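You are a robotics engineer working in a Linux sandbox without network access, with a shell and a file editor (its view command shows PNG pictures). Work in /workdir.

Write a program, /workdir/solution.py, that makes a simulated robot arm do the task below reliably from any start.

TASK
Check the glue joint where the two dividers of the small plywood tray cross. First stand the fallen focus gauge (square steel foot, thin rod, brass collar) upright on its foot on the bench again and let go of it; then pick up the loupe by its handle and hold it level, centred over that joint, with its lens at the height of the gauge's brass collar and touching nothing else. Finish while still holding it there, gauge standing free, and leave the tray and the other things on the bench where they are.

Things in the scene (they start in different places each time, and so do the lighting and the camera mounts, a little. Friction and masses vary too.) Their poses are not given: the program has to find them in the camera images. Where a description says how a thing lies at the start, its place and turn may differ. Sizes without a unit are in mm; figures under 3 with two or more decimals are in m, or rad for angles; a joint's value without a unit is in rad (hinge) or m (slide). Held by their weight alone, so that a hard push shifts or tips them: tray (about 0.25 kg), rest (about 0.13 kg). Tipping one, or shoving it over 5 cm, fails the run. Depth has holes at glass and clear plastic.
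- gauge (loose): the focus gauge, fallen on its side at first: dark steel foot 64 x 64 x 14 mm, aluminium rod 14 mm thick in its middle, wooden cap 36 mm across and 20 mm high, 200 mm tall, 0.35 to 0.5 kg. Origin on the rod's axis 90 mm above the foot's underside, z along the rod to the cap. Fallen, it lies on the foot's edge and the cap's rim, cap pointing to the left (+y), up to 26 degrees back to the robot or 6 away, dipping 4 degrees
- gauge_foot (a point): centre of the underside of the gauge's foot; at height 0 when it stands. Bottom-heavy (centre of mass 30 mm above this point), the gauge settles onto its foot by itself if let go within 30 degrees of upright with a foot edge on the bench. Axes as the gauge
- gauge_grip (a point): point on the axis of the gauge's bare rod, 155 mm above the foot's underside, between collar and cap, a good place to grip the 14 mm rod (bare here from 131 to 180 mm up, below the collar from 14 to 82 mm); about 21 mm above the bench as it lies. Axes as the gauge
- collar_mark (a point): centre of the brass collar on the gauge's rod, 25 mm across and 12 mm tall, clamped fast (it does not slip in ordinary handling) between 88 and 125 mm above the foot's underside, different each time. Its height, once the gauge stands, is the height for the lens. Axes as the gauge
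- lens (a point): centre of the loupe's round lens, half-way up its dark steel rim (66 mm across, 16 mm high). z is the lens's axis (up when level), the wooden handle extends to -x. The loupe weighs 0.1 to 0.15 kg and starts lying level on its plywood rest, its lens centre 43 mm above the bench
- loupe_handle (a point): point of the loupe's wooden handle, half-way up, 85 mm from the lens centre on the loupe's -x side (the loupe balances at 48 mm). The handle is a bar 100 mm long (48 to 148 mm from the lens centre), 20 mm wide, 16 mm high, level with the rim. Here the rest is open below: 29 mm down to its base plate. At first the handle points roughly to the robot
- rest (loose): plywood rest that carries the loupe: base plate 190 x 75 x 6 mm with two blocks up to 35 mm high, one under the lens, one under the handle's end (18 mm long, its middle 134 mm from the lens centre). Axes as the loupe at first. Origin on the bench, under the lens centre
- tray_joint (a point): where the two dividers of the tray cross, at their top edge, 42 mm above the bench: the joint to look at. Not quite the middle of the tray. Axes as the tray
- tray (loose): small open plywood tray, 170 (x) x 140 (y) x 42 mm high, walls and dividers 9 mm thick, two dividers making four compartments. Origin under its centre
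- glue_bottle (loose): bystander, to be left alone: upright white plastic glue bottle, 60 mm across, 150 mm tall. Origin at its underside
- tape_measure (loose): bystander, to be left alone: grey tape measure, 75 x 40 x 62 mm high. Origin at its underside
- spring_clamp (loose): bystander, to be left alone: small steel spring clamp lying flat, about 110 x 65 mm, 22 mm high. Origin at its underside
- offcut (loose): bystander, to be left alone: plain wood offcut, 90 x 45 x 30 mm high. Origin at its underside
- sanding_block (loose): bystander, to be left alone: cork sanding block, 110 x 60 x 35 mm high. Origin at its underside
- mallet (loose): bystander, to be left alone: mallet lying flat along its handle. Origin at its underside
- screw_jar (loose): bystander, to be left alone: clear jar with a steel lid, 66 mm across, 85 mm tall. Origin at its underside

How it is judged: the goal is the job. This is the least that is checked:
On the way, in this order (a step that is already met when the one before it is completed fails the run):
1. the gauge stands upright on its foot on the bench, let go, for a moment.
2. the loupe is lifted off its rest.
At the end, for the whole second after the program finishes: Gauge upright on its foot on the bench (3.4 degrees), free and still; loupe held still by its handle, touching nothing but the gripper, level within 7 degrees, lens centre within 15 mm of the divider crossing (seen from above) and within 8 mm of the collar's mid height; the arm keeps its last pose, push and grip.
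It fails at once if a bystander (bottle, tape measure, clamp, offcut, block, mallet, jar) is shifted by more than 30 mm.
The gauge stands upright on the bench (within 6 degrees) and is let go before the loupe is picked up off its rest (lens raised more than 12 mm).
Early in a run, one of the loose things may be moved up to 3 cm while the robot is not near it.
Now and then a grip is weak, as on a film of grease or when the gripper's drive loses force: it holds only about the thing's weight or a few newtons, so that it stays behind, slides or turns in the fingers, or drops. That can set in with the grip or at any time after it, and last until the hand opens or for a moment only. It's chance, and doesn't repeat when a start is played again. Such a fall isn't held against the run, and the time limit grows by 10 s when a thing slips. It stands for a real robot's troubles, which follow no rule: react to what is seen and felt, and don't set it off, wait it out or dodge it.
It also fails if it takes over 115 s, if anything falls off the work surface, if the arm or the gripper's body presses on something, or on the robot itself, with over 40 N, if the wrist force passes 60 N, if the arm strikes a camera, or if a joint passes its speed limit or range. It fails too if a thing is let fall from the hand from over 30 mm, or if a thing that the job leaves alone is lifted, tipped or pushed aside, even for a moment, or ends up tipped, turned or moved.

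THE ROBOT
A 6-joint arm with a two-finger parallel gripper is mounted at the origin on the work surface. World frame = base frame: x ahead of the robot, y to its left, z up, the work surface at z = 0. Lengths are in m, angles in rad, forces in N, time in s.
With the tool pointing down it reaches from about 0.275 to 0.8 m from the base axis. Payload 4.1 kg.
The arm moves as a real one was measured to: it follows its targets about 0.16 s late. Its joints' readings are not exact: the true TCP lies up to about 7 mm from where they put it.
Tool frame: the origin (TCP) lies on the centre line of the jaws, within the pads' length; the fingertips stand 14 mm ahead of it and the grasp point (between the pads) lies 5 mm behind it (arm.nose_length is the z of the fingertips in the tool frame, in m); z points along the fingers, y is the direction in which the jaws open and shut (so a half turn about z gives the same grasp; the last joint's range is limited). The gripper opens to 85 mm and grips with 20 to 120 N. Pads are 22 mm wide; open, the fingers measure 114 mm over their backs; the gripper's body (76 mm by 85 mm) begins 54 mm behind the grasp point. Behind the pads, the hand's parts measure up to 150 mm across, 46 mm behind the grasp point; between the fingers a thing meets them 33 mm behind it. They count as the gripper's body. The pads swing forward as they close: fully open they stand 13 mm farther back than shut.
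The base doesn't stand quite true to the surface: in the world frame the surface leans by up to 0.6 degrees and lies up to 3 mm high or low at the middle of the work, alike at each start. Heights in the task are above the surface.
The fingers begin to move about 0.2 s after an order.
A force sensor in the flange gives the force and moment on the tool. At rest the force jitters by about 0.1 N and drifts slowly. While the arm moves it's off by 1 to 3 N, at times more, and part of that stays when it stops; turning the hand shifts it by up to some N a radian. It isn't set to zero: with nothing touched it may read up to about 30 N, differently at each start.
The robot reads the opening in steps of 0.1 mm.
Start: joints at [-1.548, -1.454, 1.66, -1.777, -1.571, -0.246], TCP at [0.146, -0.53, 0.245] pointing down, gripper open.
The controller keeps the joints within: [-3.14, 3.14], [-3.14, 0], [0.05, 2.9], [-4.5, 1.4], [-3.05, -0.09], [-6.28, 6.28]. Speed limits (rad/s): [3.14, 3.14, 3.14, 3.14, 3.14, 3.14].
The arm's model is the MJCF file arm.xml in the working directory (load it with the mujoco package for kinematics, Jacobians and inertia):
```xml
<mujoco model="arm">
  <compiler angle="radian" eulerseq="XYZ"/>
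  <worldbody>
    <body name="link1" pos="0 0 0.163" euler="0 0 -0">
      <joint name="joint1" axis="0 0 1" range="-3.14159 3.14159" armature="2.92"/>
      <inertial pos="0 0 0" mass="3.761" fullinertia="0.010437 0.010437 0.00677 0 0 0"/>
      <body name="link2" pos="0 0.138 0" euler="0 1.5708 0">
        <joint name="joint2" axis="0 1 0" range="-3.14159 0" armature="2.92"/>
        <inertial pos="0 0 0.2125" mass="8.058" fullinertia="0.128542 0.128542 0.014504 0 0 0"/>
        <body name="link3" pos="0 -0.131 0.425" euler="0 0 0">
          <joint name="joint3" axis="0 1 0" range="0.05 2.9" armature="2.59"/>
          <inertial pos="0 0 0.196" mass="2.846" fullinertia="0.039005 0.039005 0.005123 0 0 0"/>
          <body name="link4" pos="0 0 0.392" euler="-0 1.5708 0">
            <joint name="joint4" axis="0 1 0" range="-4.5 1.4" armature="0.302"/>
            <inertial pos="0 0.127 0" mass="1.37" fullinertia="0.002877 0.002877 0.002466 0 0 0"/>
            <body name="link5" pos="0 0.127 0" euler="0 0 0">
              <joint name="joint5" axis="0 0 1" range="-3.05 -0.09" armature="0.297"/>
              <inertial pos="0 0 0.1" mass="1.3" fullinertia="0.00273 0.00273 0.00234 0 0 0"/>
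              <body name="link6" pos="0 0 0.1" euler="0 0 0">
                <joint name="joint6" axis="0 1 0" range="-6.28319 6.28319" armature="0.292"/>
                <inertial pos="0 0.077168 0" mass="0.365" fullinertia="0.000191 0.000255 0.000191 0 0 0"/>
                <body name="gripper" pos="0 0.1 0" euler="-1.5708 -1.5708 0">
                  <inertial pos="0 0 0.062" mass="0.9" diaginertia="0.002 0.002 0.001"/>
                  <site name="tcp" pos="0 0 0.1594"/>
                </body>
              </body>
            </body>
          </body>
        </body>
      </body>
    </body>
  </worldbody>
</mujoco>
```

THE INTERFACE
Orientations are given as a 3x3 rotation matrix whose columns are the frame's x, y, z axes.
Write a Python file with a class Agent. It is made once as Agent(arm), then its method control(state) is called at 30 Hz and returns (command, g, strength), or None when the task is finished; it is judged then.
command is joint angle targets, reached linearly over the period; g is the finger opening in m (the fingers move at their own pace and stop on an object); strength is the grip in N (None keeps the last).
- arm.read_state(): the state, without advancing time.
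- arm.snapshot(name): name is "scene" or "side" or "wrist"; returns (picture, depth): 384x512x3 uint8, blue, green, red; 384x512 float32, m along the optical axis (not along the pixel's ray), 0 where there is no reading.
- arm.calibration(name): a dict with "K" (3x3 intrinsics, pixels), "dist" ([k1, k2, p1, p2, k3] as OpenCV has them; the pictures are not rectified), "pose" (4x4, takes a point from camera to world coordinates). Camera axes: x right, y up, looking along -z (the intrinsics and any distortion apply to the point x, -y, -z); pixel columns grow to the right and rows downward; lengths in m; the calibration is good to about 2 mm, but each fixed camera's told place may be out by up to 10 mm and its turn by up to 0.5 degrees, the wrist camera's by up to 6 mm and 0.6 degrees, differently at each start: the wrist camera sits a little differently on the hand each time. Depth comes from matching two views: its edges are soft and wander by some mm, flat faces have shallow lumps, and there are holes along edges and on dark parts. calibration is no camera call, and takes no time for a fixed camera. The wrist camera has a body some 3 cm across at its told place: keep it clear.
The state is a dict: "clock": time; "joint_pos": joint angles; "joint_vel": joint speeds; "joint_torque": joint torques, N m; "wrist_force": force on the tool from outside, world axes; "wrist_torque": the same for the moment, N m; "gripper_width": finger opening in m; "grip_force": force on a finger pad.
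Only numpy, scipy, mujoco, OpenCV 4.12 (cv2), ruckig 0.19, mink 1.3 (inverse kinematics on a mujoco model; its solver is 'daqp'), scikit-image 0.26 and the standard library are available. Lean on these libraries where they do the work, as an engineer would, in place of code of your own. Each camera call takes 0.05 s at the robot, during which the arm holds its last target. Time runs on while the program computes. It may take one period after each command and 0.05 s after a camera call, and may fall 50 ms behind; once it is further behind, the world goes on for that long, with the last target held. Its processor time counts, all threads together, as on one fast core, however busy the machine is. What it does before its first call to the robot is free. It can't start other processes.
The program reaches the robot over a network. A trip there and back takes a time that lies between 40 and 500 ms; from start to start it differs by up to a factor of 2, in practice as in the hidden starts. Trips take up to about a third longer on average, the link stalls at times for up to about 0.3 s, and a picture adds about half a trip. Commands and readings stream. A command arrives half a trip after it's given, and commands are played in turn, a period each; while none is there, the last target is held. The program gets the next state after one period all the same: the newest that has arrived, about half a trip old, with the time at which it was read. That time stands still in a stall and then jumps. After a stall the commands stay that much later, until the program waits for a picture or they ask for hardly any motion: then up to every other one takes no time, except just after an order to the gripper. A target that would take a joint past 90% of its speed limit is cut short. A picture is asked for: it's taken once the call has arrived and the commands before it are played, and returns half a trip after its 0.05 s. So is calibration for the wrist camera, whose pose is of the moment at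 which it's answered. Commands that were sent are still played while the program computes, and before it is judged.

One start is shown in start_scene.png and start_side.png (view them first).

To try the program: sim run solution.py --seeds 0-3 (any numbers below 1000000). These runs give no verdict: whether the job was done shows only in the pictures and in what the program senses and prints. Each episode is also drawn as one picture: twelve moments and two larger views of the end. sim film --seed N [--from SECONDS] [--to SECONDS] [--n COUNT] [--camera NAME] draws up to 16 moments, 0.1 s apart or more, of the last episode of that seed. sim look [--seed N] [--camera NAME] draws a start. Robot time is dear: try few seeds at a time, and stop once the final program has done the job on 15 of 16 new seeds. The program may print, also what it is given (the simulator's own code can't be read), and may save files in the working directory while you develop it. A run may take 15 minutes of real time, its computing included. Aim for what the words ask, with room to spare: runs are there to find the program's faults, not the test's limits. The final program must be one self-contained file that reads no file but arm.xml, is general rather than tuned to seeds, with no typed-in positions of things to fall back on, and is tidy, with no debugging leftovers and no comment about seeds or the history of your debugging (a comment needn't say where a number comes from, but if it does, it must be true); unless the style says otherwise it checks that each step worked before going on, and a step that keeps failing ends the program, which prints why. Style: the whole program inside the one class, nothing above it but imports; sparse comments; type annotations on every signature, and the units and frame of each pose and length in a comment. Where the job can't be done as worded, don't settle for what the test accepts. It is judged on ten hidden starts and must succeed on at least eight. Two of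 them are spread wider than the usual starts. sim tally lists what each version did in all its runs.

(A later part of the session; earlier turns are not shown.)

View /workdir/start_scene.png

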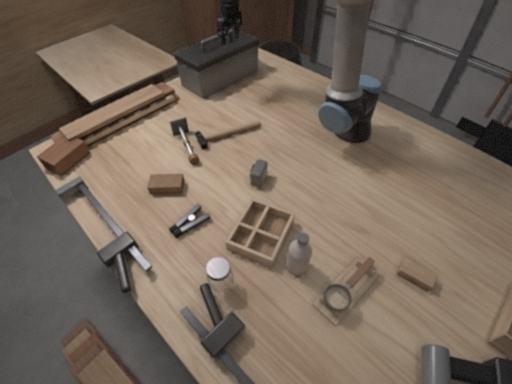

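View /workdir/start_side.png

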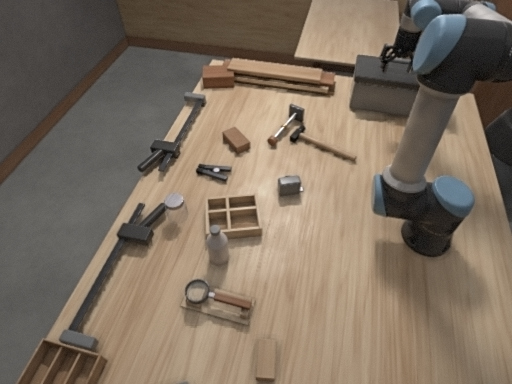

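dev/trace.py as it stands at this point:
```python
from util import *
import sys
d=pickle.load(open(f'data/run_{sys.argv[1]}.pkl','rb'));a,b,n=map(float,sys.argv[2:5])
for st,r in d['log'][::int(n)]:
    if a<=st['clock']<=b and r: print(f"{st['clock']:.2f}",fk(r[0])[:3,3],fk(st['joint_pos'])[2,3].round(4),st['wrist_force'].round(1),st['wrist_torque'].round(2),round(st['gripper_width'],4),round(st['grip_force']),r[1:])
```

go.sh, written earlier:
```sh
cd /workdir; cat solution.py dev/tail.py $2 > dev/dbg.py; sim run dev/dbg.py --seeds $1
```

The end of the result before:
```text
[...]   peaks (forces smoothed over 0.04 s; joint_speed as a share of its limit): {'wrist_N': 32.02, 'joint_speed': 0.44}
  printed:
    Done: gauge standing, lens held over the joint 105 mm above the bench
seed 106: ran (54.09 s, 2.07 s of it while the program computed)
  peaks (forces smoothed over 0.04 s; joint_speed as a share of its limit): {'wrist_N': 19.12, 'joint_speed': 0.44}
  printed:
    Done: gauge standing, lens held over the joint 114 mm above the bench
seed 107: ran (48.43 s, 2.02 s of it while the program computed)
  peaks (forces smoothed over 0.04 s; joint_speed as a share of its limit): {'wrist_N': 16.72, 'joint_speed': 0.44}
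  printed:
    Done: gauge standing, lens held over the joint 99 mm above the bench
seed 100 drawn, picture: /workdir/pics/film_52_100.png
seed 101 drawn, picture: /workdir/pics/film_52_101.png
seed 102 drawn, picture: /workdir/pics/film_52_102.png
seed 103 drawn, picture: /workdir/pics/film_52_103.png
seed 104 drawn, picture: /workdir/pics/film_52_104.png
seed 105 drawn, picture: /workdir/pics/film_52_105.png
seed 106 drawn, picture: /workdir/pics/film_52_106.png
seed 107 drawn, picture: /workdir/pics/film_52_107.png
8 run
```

```bash
cd /workdir; cat > dev/mont.py <<'E'
import cv2,sys,numpy as np
rows=[]
for f in sys.argv[1:]:
    im=cv2.imread(f);a=cv2.resize(im[:225,:300],(500,375));b=cv2.resize(im[450:675,900:],(500,375))
    rows.append(np.hstack([a,b,cv2.resize(im[675:],(1000,375))]))
for i in range(0,len(rows),4): cv2.imwrite(f'pics/m{i//4}.png',np.vstack(rows[i:i+4]))
E
python3 dev/mont.py pics/film_52_10[0-7].png; sim film --seed 105 --from 15 --to 33 --n 16 --camera side
```

View /workdir/pics/m0.png

View /workdir/pics/m1.png

View /workdir/pics/part_6_105.png

```text
picture: /workdir/pics/part_6_105.png
```

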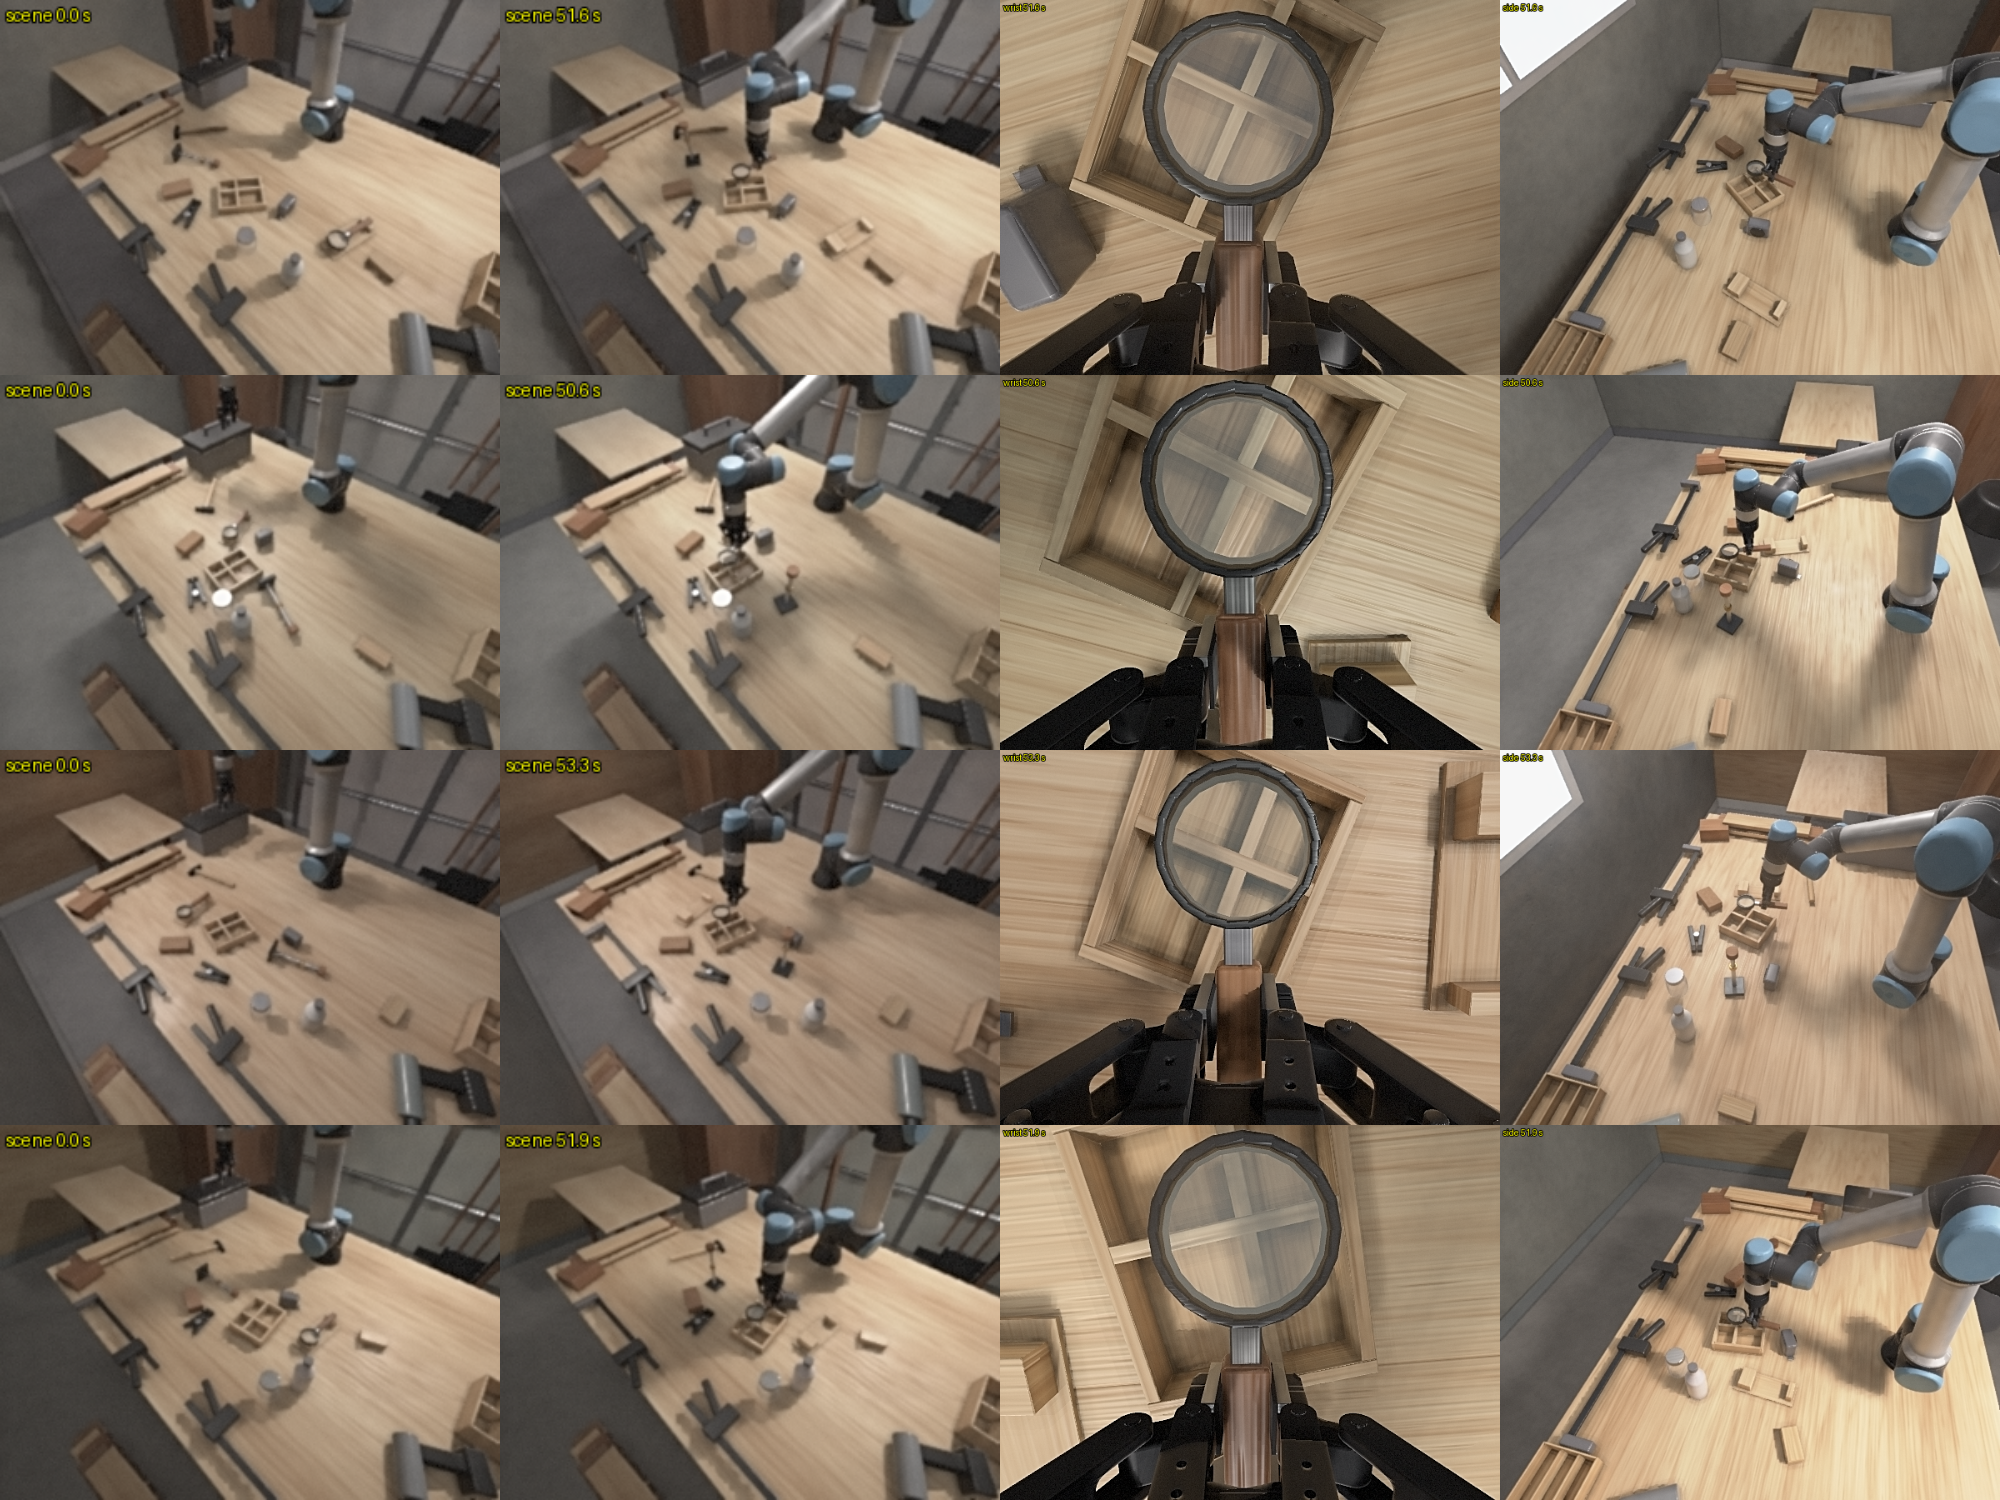

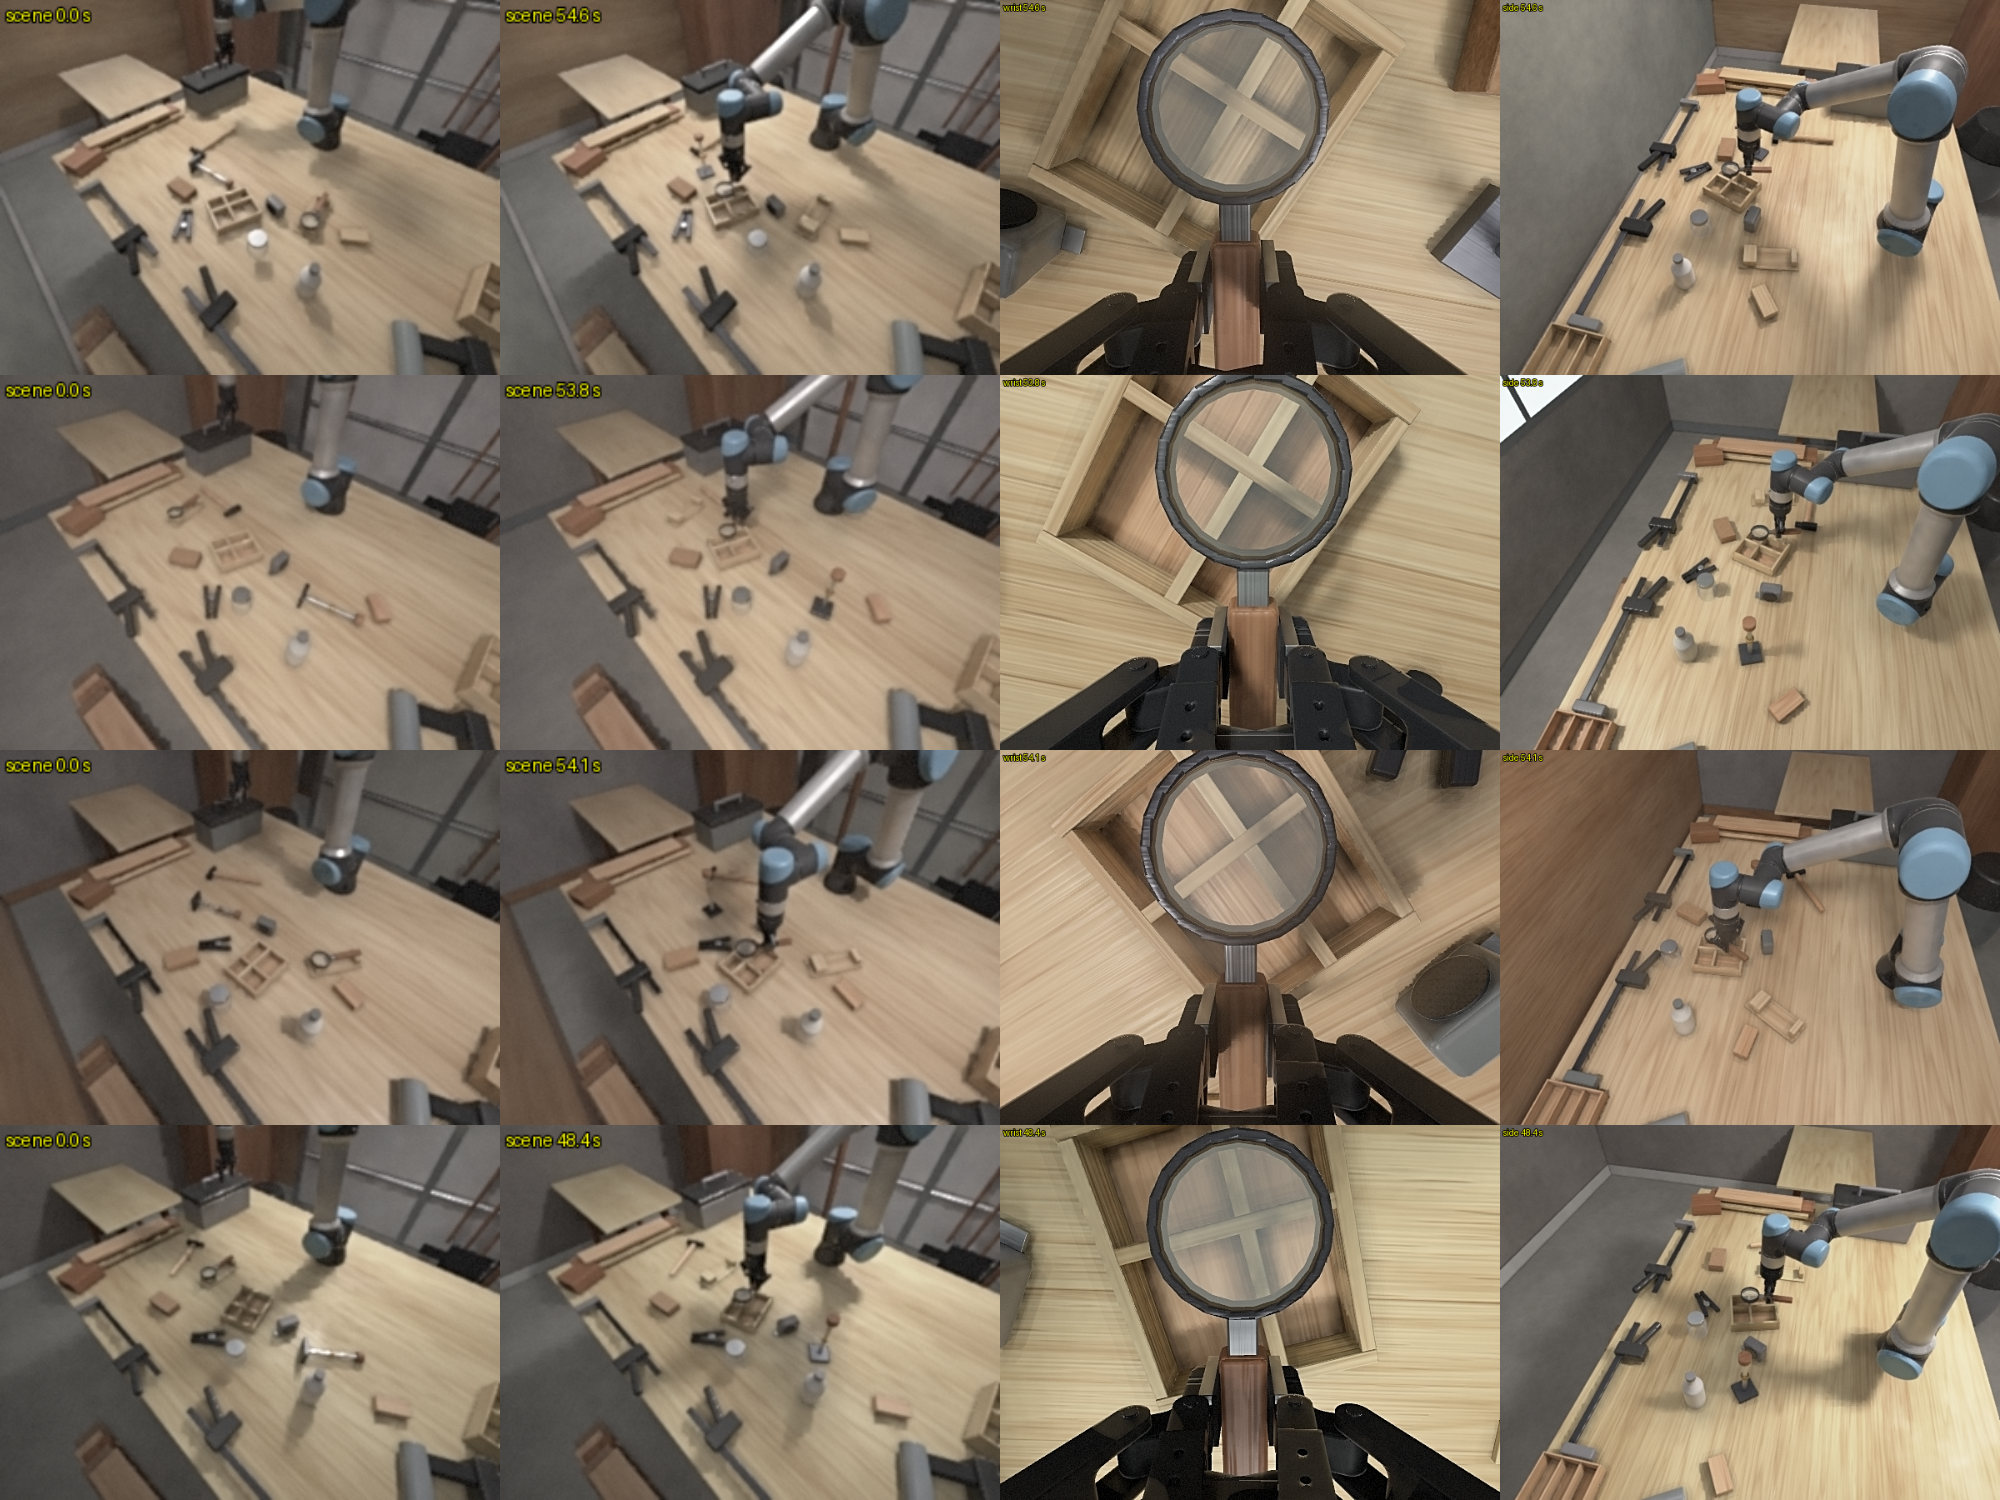

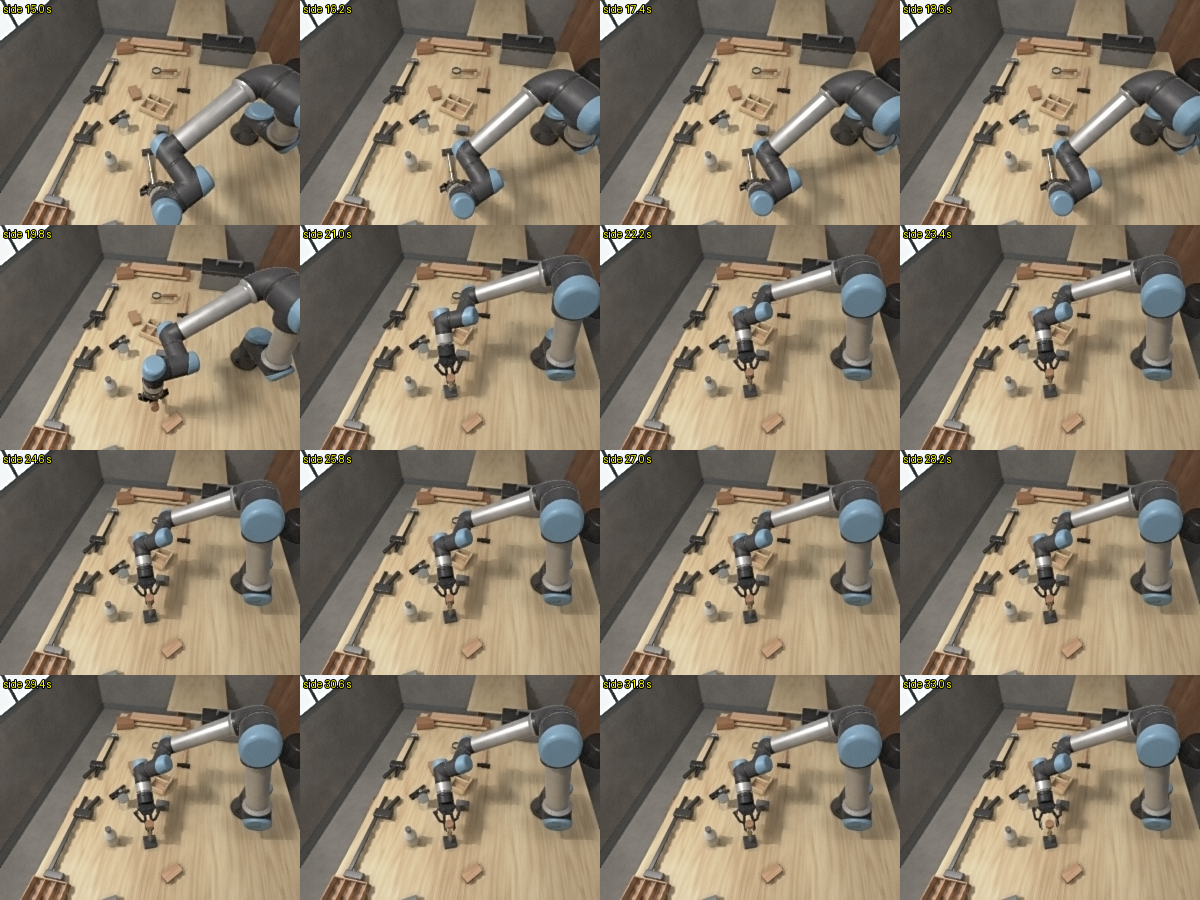

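```bash
cd /workdir; sim film --seed 102 --from 40 --to 52 --n 12 --camera wrist; bash dev/go.sh 102,105 | grep -v drawn
```

View /workdir/pics/part_7_102.png

```text
picture: /workdir/pics/part_7_102.png
seed 102: ran (51.4 s, 2.02 s of it while the program computed)
  peaks (forces smoothed over 0.04 s; joint_speed as a share of its limit): {'wrist_N': 18.78, 'joint_speed': 0.44}
  printed:
      7.7 match_loupe: p[ 0.6285 -0.3026  0.043 ] x[0.995 0.103 0.   ] z[0. 0. 1.]
     11.6 fit_gauge: p[0.5097 0.0824 0.033 ] x[-0.022  0.072  0.997] z[-0.297  0.952 -0.075]
     11.6 measure_collar: 0.12275000000000007
     11.6 plan_gauge: spot[0.546  0.1385] turn 0 hop 0.0 grip p[0.0017 0.     0.1537] x[ 0.5    0.    -0.866] z[-0.866  0.    -0.5  ]
     13.6 fit_gauge: p[0.51   0.0836 0.033 ] x[-0.022  0.072  0.997] z[-0.295  0.952 -0.075]
     17.4 grasp: True w 0.0106 gf 98
     28.5 move: False w 0.0106 gf 99
     33.1 raise_gauge: [0.546  0.1385 0.    ]
     35.3 fit_gauge: p[ 0.5482  0.1372 -0.0002] x[ 0.954  0.299 -0.003] z[0.002 0.002 1.   ]
     35.3 check_standing: True
     37.3 locate_tray: p[ 0.5662 -0.1053  0.    ] x[ 0.959 -0.284  0.   ] z[0. 0. 1.] | [ 0.0131 -0.0112]
     39.4 match_loupe: p[ 0.6291 -0.3014  0.043 ] x[0.996 0.086 0.   ] z[0. 0. 1.]
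     43.3 grasp: True w 0.0189 gf 59
     45.0 fit_grip: p[-0.0672 -0.0007 -0.0015] x[1.    0.    0.001] z[ 0.001 -0.    -1.   ] w 0.0189 gf 59
     45.0 plan_carry: route top 0.123 end p[ 0.5756 -0.1197  0.1228] x[ 0.996  0.086 -0.   ] z[-0.  0.  1.]
     48.1 fit_grip: p[-0.0672 -0.0007 -0.0014] x[ 1.    -0.    -0.001] z[-0.001 -0.    -1.   ] w 0.0189 gf 59
     48.9 fit_grip: p[-0.0672 -0.0007 -0.0014] x[ 1.     0.    -0.001] z[-0.001 -0.    -1.   ] w 0.0189 gf 59
     48.9 carry_loupe: True
    Done: gauge standing, lens held over the joint 123 mm above the bench
    key 963549 mount [-0.0028  0.001  -0.0047] clock 48.3833
seed 105: ran (55.03 s, 2.06 s of it while the program computed)
  peaks (forces smoothed over 0.04 s; joint_speed as a share of its limit): {'wrist_N': 28.59, 'joint_speed': 0.43}
  printed:
      8.2 match_loupe: p[ 0.5727 -0.4123  0.043 ] x[0.979 0.206 0.   ] z[0. 0. 1.]
     11.9 fit_gauge: p[0.5121 0.2185 0.033 ] x[-0.025  0.071  0.997] z[-0.337  0.939 -0.075]
     11.9 measure_collar: 0.10550000000000004
     11.9 plan_gauge: spot[0.4852 0.2936] turn 0 hop 0.0 grip p[0.0017 0.     0.1537] x[ 0.5    0.    -0.866] z[-0.866  0.    -0.5  ]
     14.2 fit_gauge: p[0.5128 0.2193 0.033 ] x[-0.026  0.07   0.997] z[-0.343  0.936 -0.075]
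     18.1 grasp: True w 0.0108 gf 98
     29.7 move: False w 0.0108 gf 99
     34.5 raise_gauge: [0.4852 0.2936 0.    ]
     36.7 fit_gauge: p[0.4882 0.2905 0.0005] x[0.941 0.338 0.019] z[-0.023  0.007  1.   ]
     36.7 check_standing: True
     39.1 locate_tray: p[ 0.5189 -0.1015  0.    ] x[ 0.944 -0.33   0.   ] z[0. 0. 1.] | [ 0.0138 -0.0121]
     41.5 match_loupe: p[ 0.5721 -0.4123  0.043 ] x[0.974 0.225 0.   ] z[0. 0. 1.]
     45.8 grasp: True w 0.0189 gf 59
     47.5 fit_grip: p[-0.0674  0.0002 -0.0024] x[1. 0. 0.] z[ 0. -0. -1.] w 0.0189 gf 58
     47.5 plan_carry: route top 0.106 end p[ 0.5279 -0.1174  0.1055] x[0.974 0.225 0.   ] z[ 0. -0.  1.]
     51.4 fit_grip: p[-0.0675  0.0002 -0.0024] x[ 1.     0.    -0.001] z[-0.001 -0.    -1.   ] w 0.0189 gf 58
     52.3 fit_grip: p[-0.0675  0.0002 -0.0025] x[ 1.     0.    -0.001] z[-0.001 -0.    -1.   ] w 0.0189 gf 58
     52.3 carry_loupe: True
    Done: gauge standing, lens held over the joint 106 mm above the bench
    key 932835 mount [-0.0019 -0.005   0.0017] clock 51.6917
2 run
```

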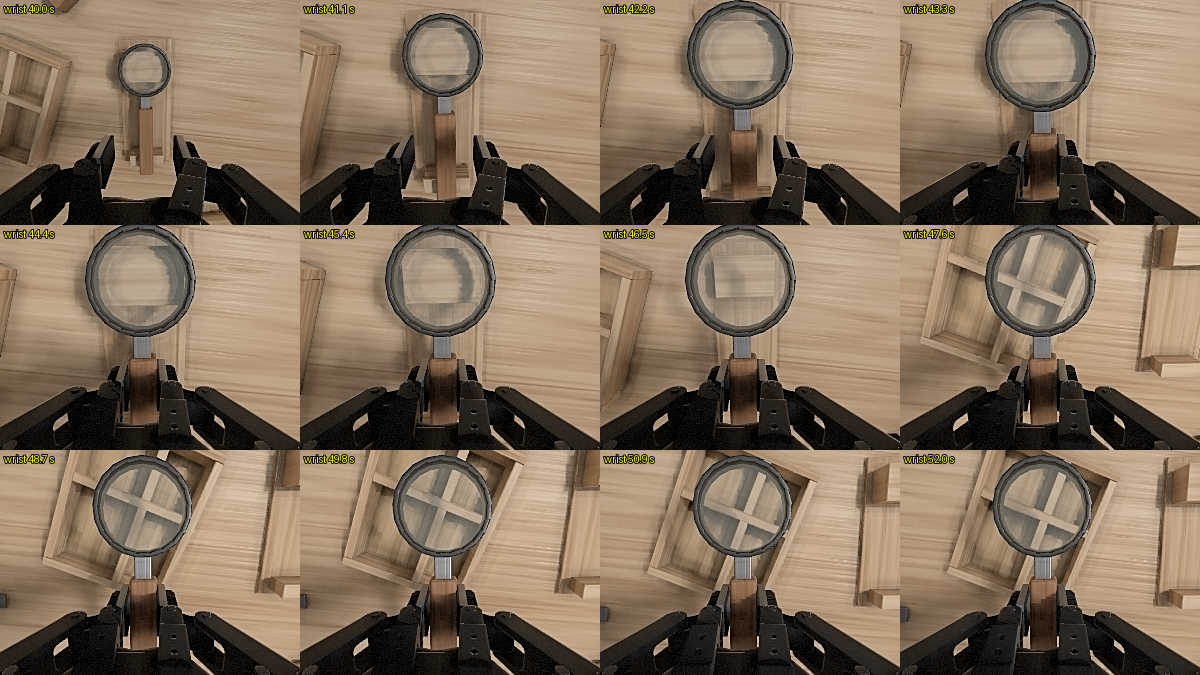

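```bash
cd /workdir; python3 dev/trace.py 932835 27.5 31 5; sim run solution.py --seeds 108-115 | tee dev/o.txt | grep -v drawn; python3 dev/mont.py $(grep -o '/workdir/pics/film.*png' dev/o.txt)
```

View /workdir/pics/m0.png

View /workdir/pics/m1.png

```text
27.52 [0.4861 0.291  0.1567] 0.1582 [ 6.1 -1.8  2.4] [-2.6  -0.96  0.3 ] 0.0108 98 (0.0, 100.0)
27.68 [0.4861 0.291  0.1563] 0.1579 [ 6.4 -2.2  2.6] [-2.61 -0.95  0.3 ] 0.0108 98 (0.0, 100.0)
27.86 [0.4861 0.291  0.1559] 0.1574 [ 6.  -1.7  3. ] [-2.64 -0.96  0.28] 0.0108 98 (0.0, 100.0)
28.03 [0.4861 0.291  0.1554] 0.157 [ 6.  -2.1  2.9] [-2.63 -0.95  0.28] 0.0108 98 (0.0, 100.0)
28.20 [0.4861 0.291  0.155 ] 0.1566 [ 5.9 -2.4  4.5] [-2.33 -0.78  0.29] 0.0108 98 (0.0, 100.0)
28.35 [0.486  0.291  0.1546] 0.1565 [ 6.7 -2.5  8.1] [-1.63 -0.53  0.21] 0.0108 98 (0.0, 100.0)
28.52 [0.486  0.291  0.1542] 0.1563 [ 7.3 -2.8 12.4] [-0.79 -0.19  0.16] 0.0108 98 (0.0, 100.0)
28.68 [0.486  0.291  0.1541] 0.1562 [ 7.3 -3.7 16.1] [-0.04  0.12  0.11] 0.0108 99 (0.0, 100.0)
28.82 [0.486  0.291  0.1544] 0.1561 [ 7.9 -4.2 19.4] [0.62 0.42 0.14] 0.0108 99 (0.0, 100.0)
29.04 [0.4861 0.291  0.1548] 0.156 [ 5.7 -6.4 27.1] [1.98 1.36 0.8 ] 0.0108 100 (0.0, 100.0)
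29.21 [0.4861 0.291  0.1552] 0.1559 [ 3.2 -8.3 33.6] [3.09 2.16 1.38] 0.0108 100 (0.0, 100.0)
29.38 [0.4861 0.291  0.1556] 0.1559 [ 3.6 -8.  32.7] [2.96 2.07 1.38] 0.0108 100 (0.0, 100.0)
29.53 [0.4861 0.291  0.156 ] 0.156 [ 4.8 -6.6 28. ] [2.06 1.45 0.93] 0.0108 100 (0.0, 100.0)
29.71 [0.4861 0.291  0.1561] 0.1561 [ 7.1 -4.6 21.6] [1.   0.67 0.3 ] 0.0108 99 (0.026, 100.0)
29.88 [0.4861 0.291  0.1561] 0.1562 [ 8.3 -3.3 16.3] [0.13 0.16 0.09] 0.0108 99 (0.026, 100.0)
30.04 [0.4861 0.291  0.1561] 0.1563 [ 7.3 -2.8 12.4] [-0.7  -0.19  0.1 ] 0.0108 98 (0.026, 100.0)
30.20 [0.4861 0.291  0.1561] 0.1564 [ 7.3 -2.8 10.1] [-1.06 -0.36  0.13] 0.0108 98 (0.026, 100.0)
30.34 [0.4861 0.291  0.1561] 0.1562 [ 6.3 -2.3  6.6] [-1.68 -0.6   0.3 ] 0.0167 0 (0.026, 100.0)
30.48 [0.4861 0.291  0.156 ] 0.1561 [ 6.6 -2.5  6.6] [-1.69 -0.61  0.3 ] 0.026 0 (0.026, 100.0)
30.67 [0.4861 0.291  0.155 ] 0.1561 [ 6.5 -2.3  6.6] [-1.69 -0.62  0.29] 0.026 0 (0.026, 100.0)
30.85 [0.486  0.291  0.1537] 0.1561 [ 6.6 -2.2  6.3] [-1.69 -0.63  0.3 ] 0.026 0 (0.026, 100.0)
seed 108: ran (53.7 s, 2.58 s of it while the program computed)
  peaks (forces smoothed over 0.04 s; joint_speed as a share of its limit): {'wrist_N': 21.92, 'joint_speed': 0.44}
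  printed:
    The grip is weak: gripping again
    Done: gauge standing, lens held over the joint 101 mm above the bench
seed 109: ran (50.93 s, 2.57 s of it while the program computed)
  peaks (forces smoothed over 0.04 s; joint_speed as a share of its limit): {'wrist_N': 17.13, 'joint_speed': 0.45}
  printed:
    Done: gauge standing, lens held over the joint 124 mm above the bench
seed 110: ran (53.95 s, 1.64 s of it while the program computed)
  peaks (forces smoothed over 0.04 s; joint_speed as a share of its limit): {'wrist_N': 20.63, 'joint_speed': 0.44}
  printed:
    Done: gauge standing, lens held over the joint 105 mm above the bench
seed 111: ran (51.99 s, 1.98 s of it while the program computed)
  peaks (forces smoothed over 0.04 s; joint_speed as a share of its limit): {'wrist_N': 18.05, 'joint_speed': 0.44}
  printed:
    Done: gauge standing, lens held over the joint 100 mm above the bench
seed 112: ran (53.48 s, 2.1 s of it while the program computed)
  peaks (forces smoothed over 0.04 s; joint_speed as a share of its limit): {'wrist_N': 19.37, 'joint_speed': 0.44}
  printed:
    Done: gauge standing, lens held over the joint 116 mm above the bench
seed 113: ran (51.08 s, 2.3 s of it while the program computed)
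  peaks (forces smoothed over 0.04 s; joint_speed as a share of its limit): {'wrist_N': 15.84, 'joint_speed': 0.44}
  printed:
    Done: gauge standing, lens held over the joint 119 mm above the bench
seed 114: ran (50.75 s, 2.62 s of it while the program computed)
  peaks (forces smoothed over 0.04 s; joint_speed as a share of its limit): {'wrist_N': 10.93, 'joint_speed': 0.44}
  printed:
    Done: gauge standing, lens held over the joint 101 mm above the bench
seed 115: ran (50.68 s, 2.34 s of it while the program computed)
  peaks (forces smoothed over 0.04 s; joint_speed as a share of its limit): {'wrist_N': 6.48, 'joint_speed': 0.44}
  printed:
    Done: gauge standing, lens held over the joint 112 mm above the bench
8 run
```

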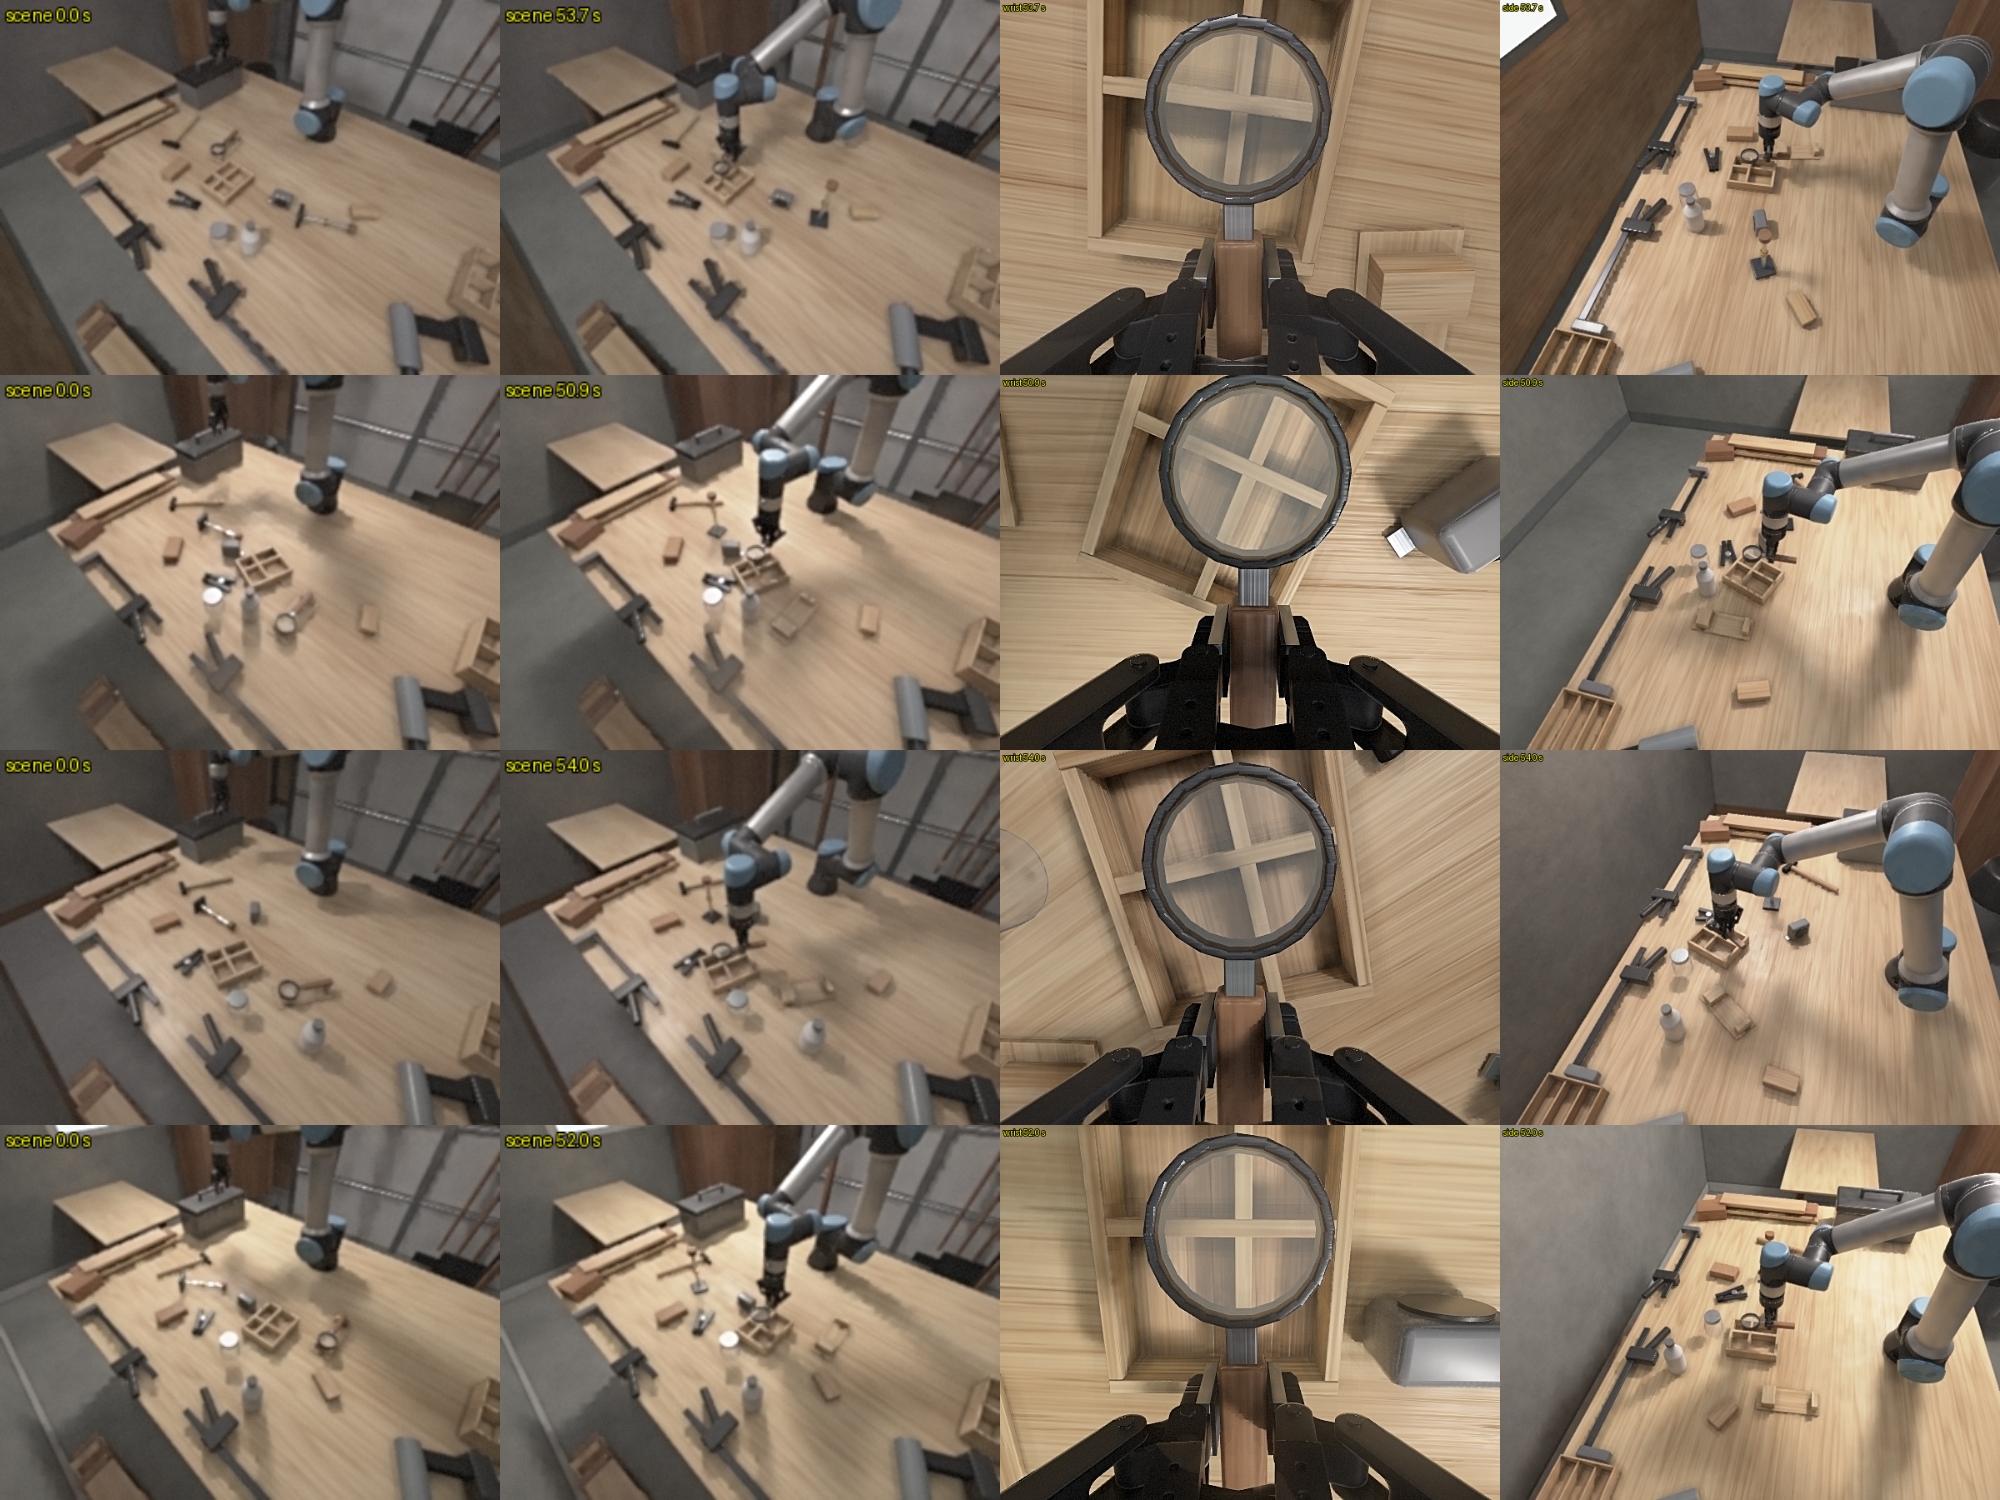

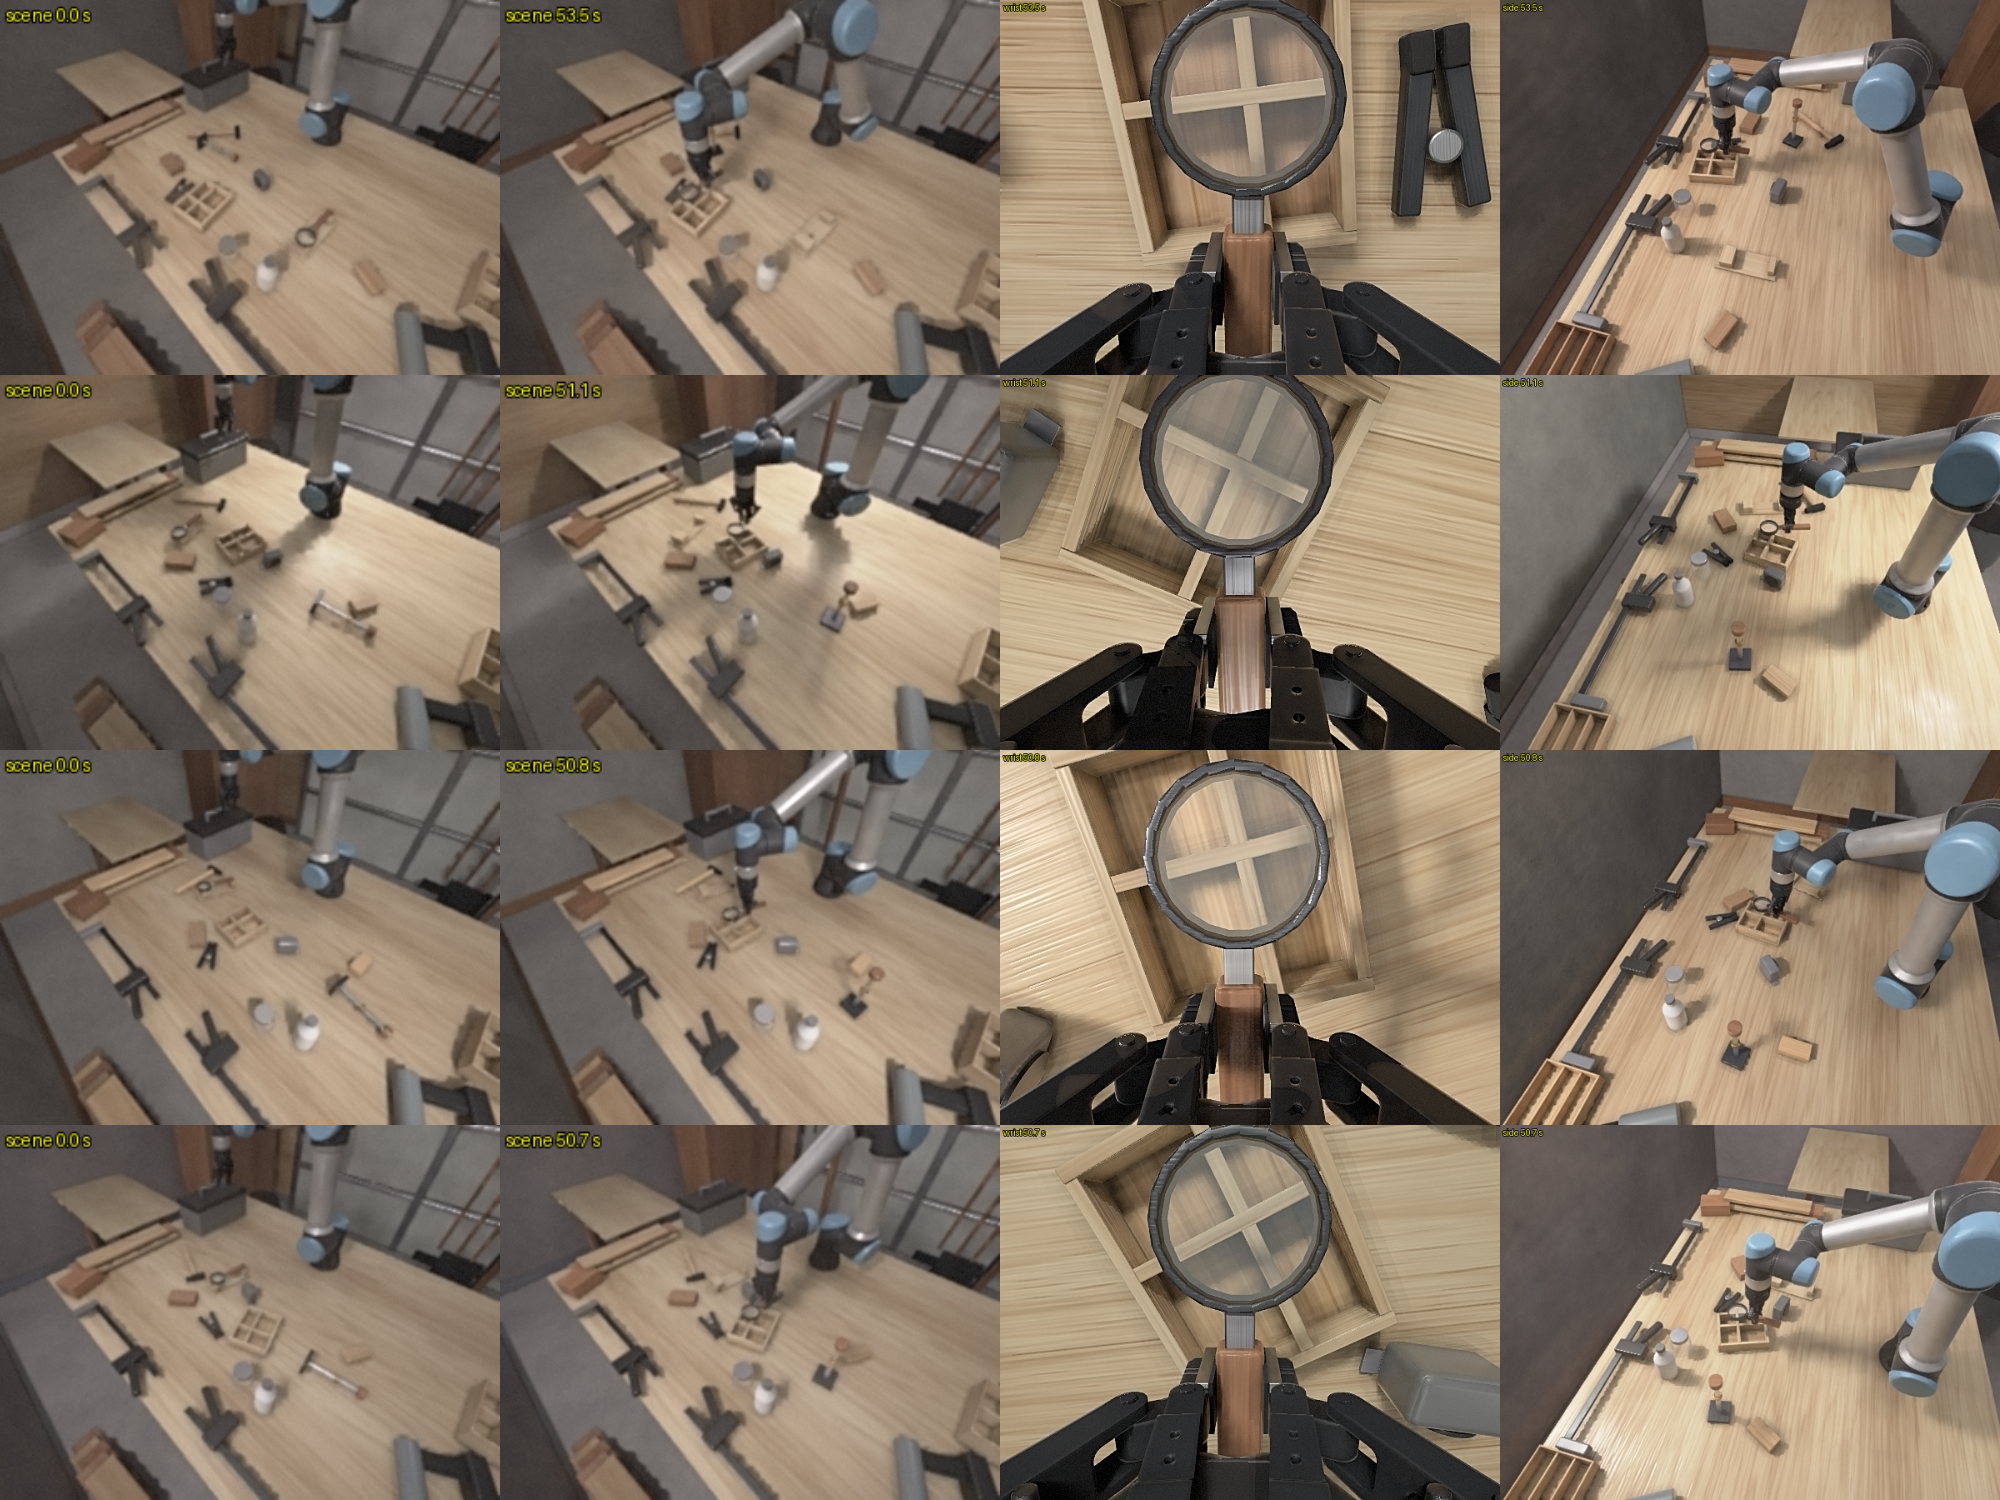

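```bash
cd /workdir; sim tally | tail -40; grep -nE 'seed [0-9]|pickle|open\(' solution.py
```

```text
version 1, dev/probe.py: 2 runs, on seeds 0-1; peak wrist force 0 N, highest fall 0 mm, largest shift of a thing to be left alone 0 mm
version 2, dev/probe.py: 10 runs, on seeds 2-11; peak wrist force 0 N, highest fall 0 mm, largest shift of a thing to be left alone 0 mm
version 3, dev/survey.py: 4 runs, on seeds 1-4; peak wrist force 2 N, highest fall 0 mm, largest shift of a thing to be left alone 0 mm
version 4, dev/dbg.py: 2 runs, on seeds 0-1; peak wrist force 40 N, highest fall 0 mm, largest shift of a thing to be left alone 0 mm
version 5, dev/dbg.py: 6 runs, on seeds 1-6; peak wrist force 15 N, highest fall 0 mm, largest shift of a thing to be left alone 0 mm
version 6, dev/dbg.py: 4 runs, on seeds 1-4; peak wrist force 22 N, highest fall 107 mm, largest shift of a thing to be left alone 0 mm
version 7, dev/dbg.py: 4 runs, on seeds 1-3,5; peak wrist force 11 N, highest fall 124 mm, largest shift of a thing to be left alone 8 mm
version 8, dev/dbg.py: 4 runs, on seeds 2-4,6; peak wrist force 26 N, highest fall 15 mm, largest shift of a thing to be left alone 0 mm
version 9, dev/dbg.py: 2 runs, on seeds 2,4; peak wrist force 12 N, highest fall 0 mm, largest shift of a thing to be left alone 0 mm
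version 10, dev/dbg.py: 6 runs, on seeds 7-12; peak wrist force 23 N, highest fall 0 mm, largest shift of a thing to be left alone 0 mm
version 11, solution.py as it stands: 16 runs, on seeds 100-115; peak wrist force 32 N, highest fall 0 mm, largest shift of a thing to be left alone 0 mm
version 12, dev/dbg.py: 2 runs, on seeds 102,105; peak wrist force 29 N, highest fall 0 mm, largest shift of a thing to be left alone 0 mm
```

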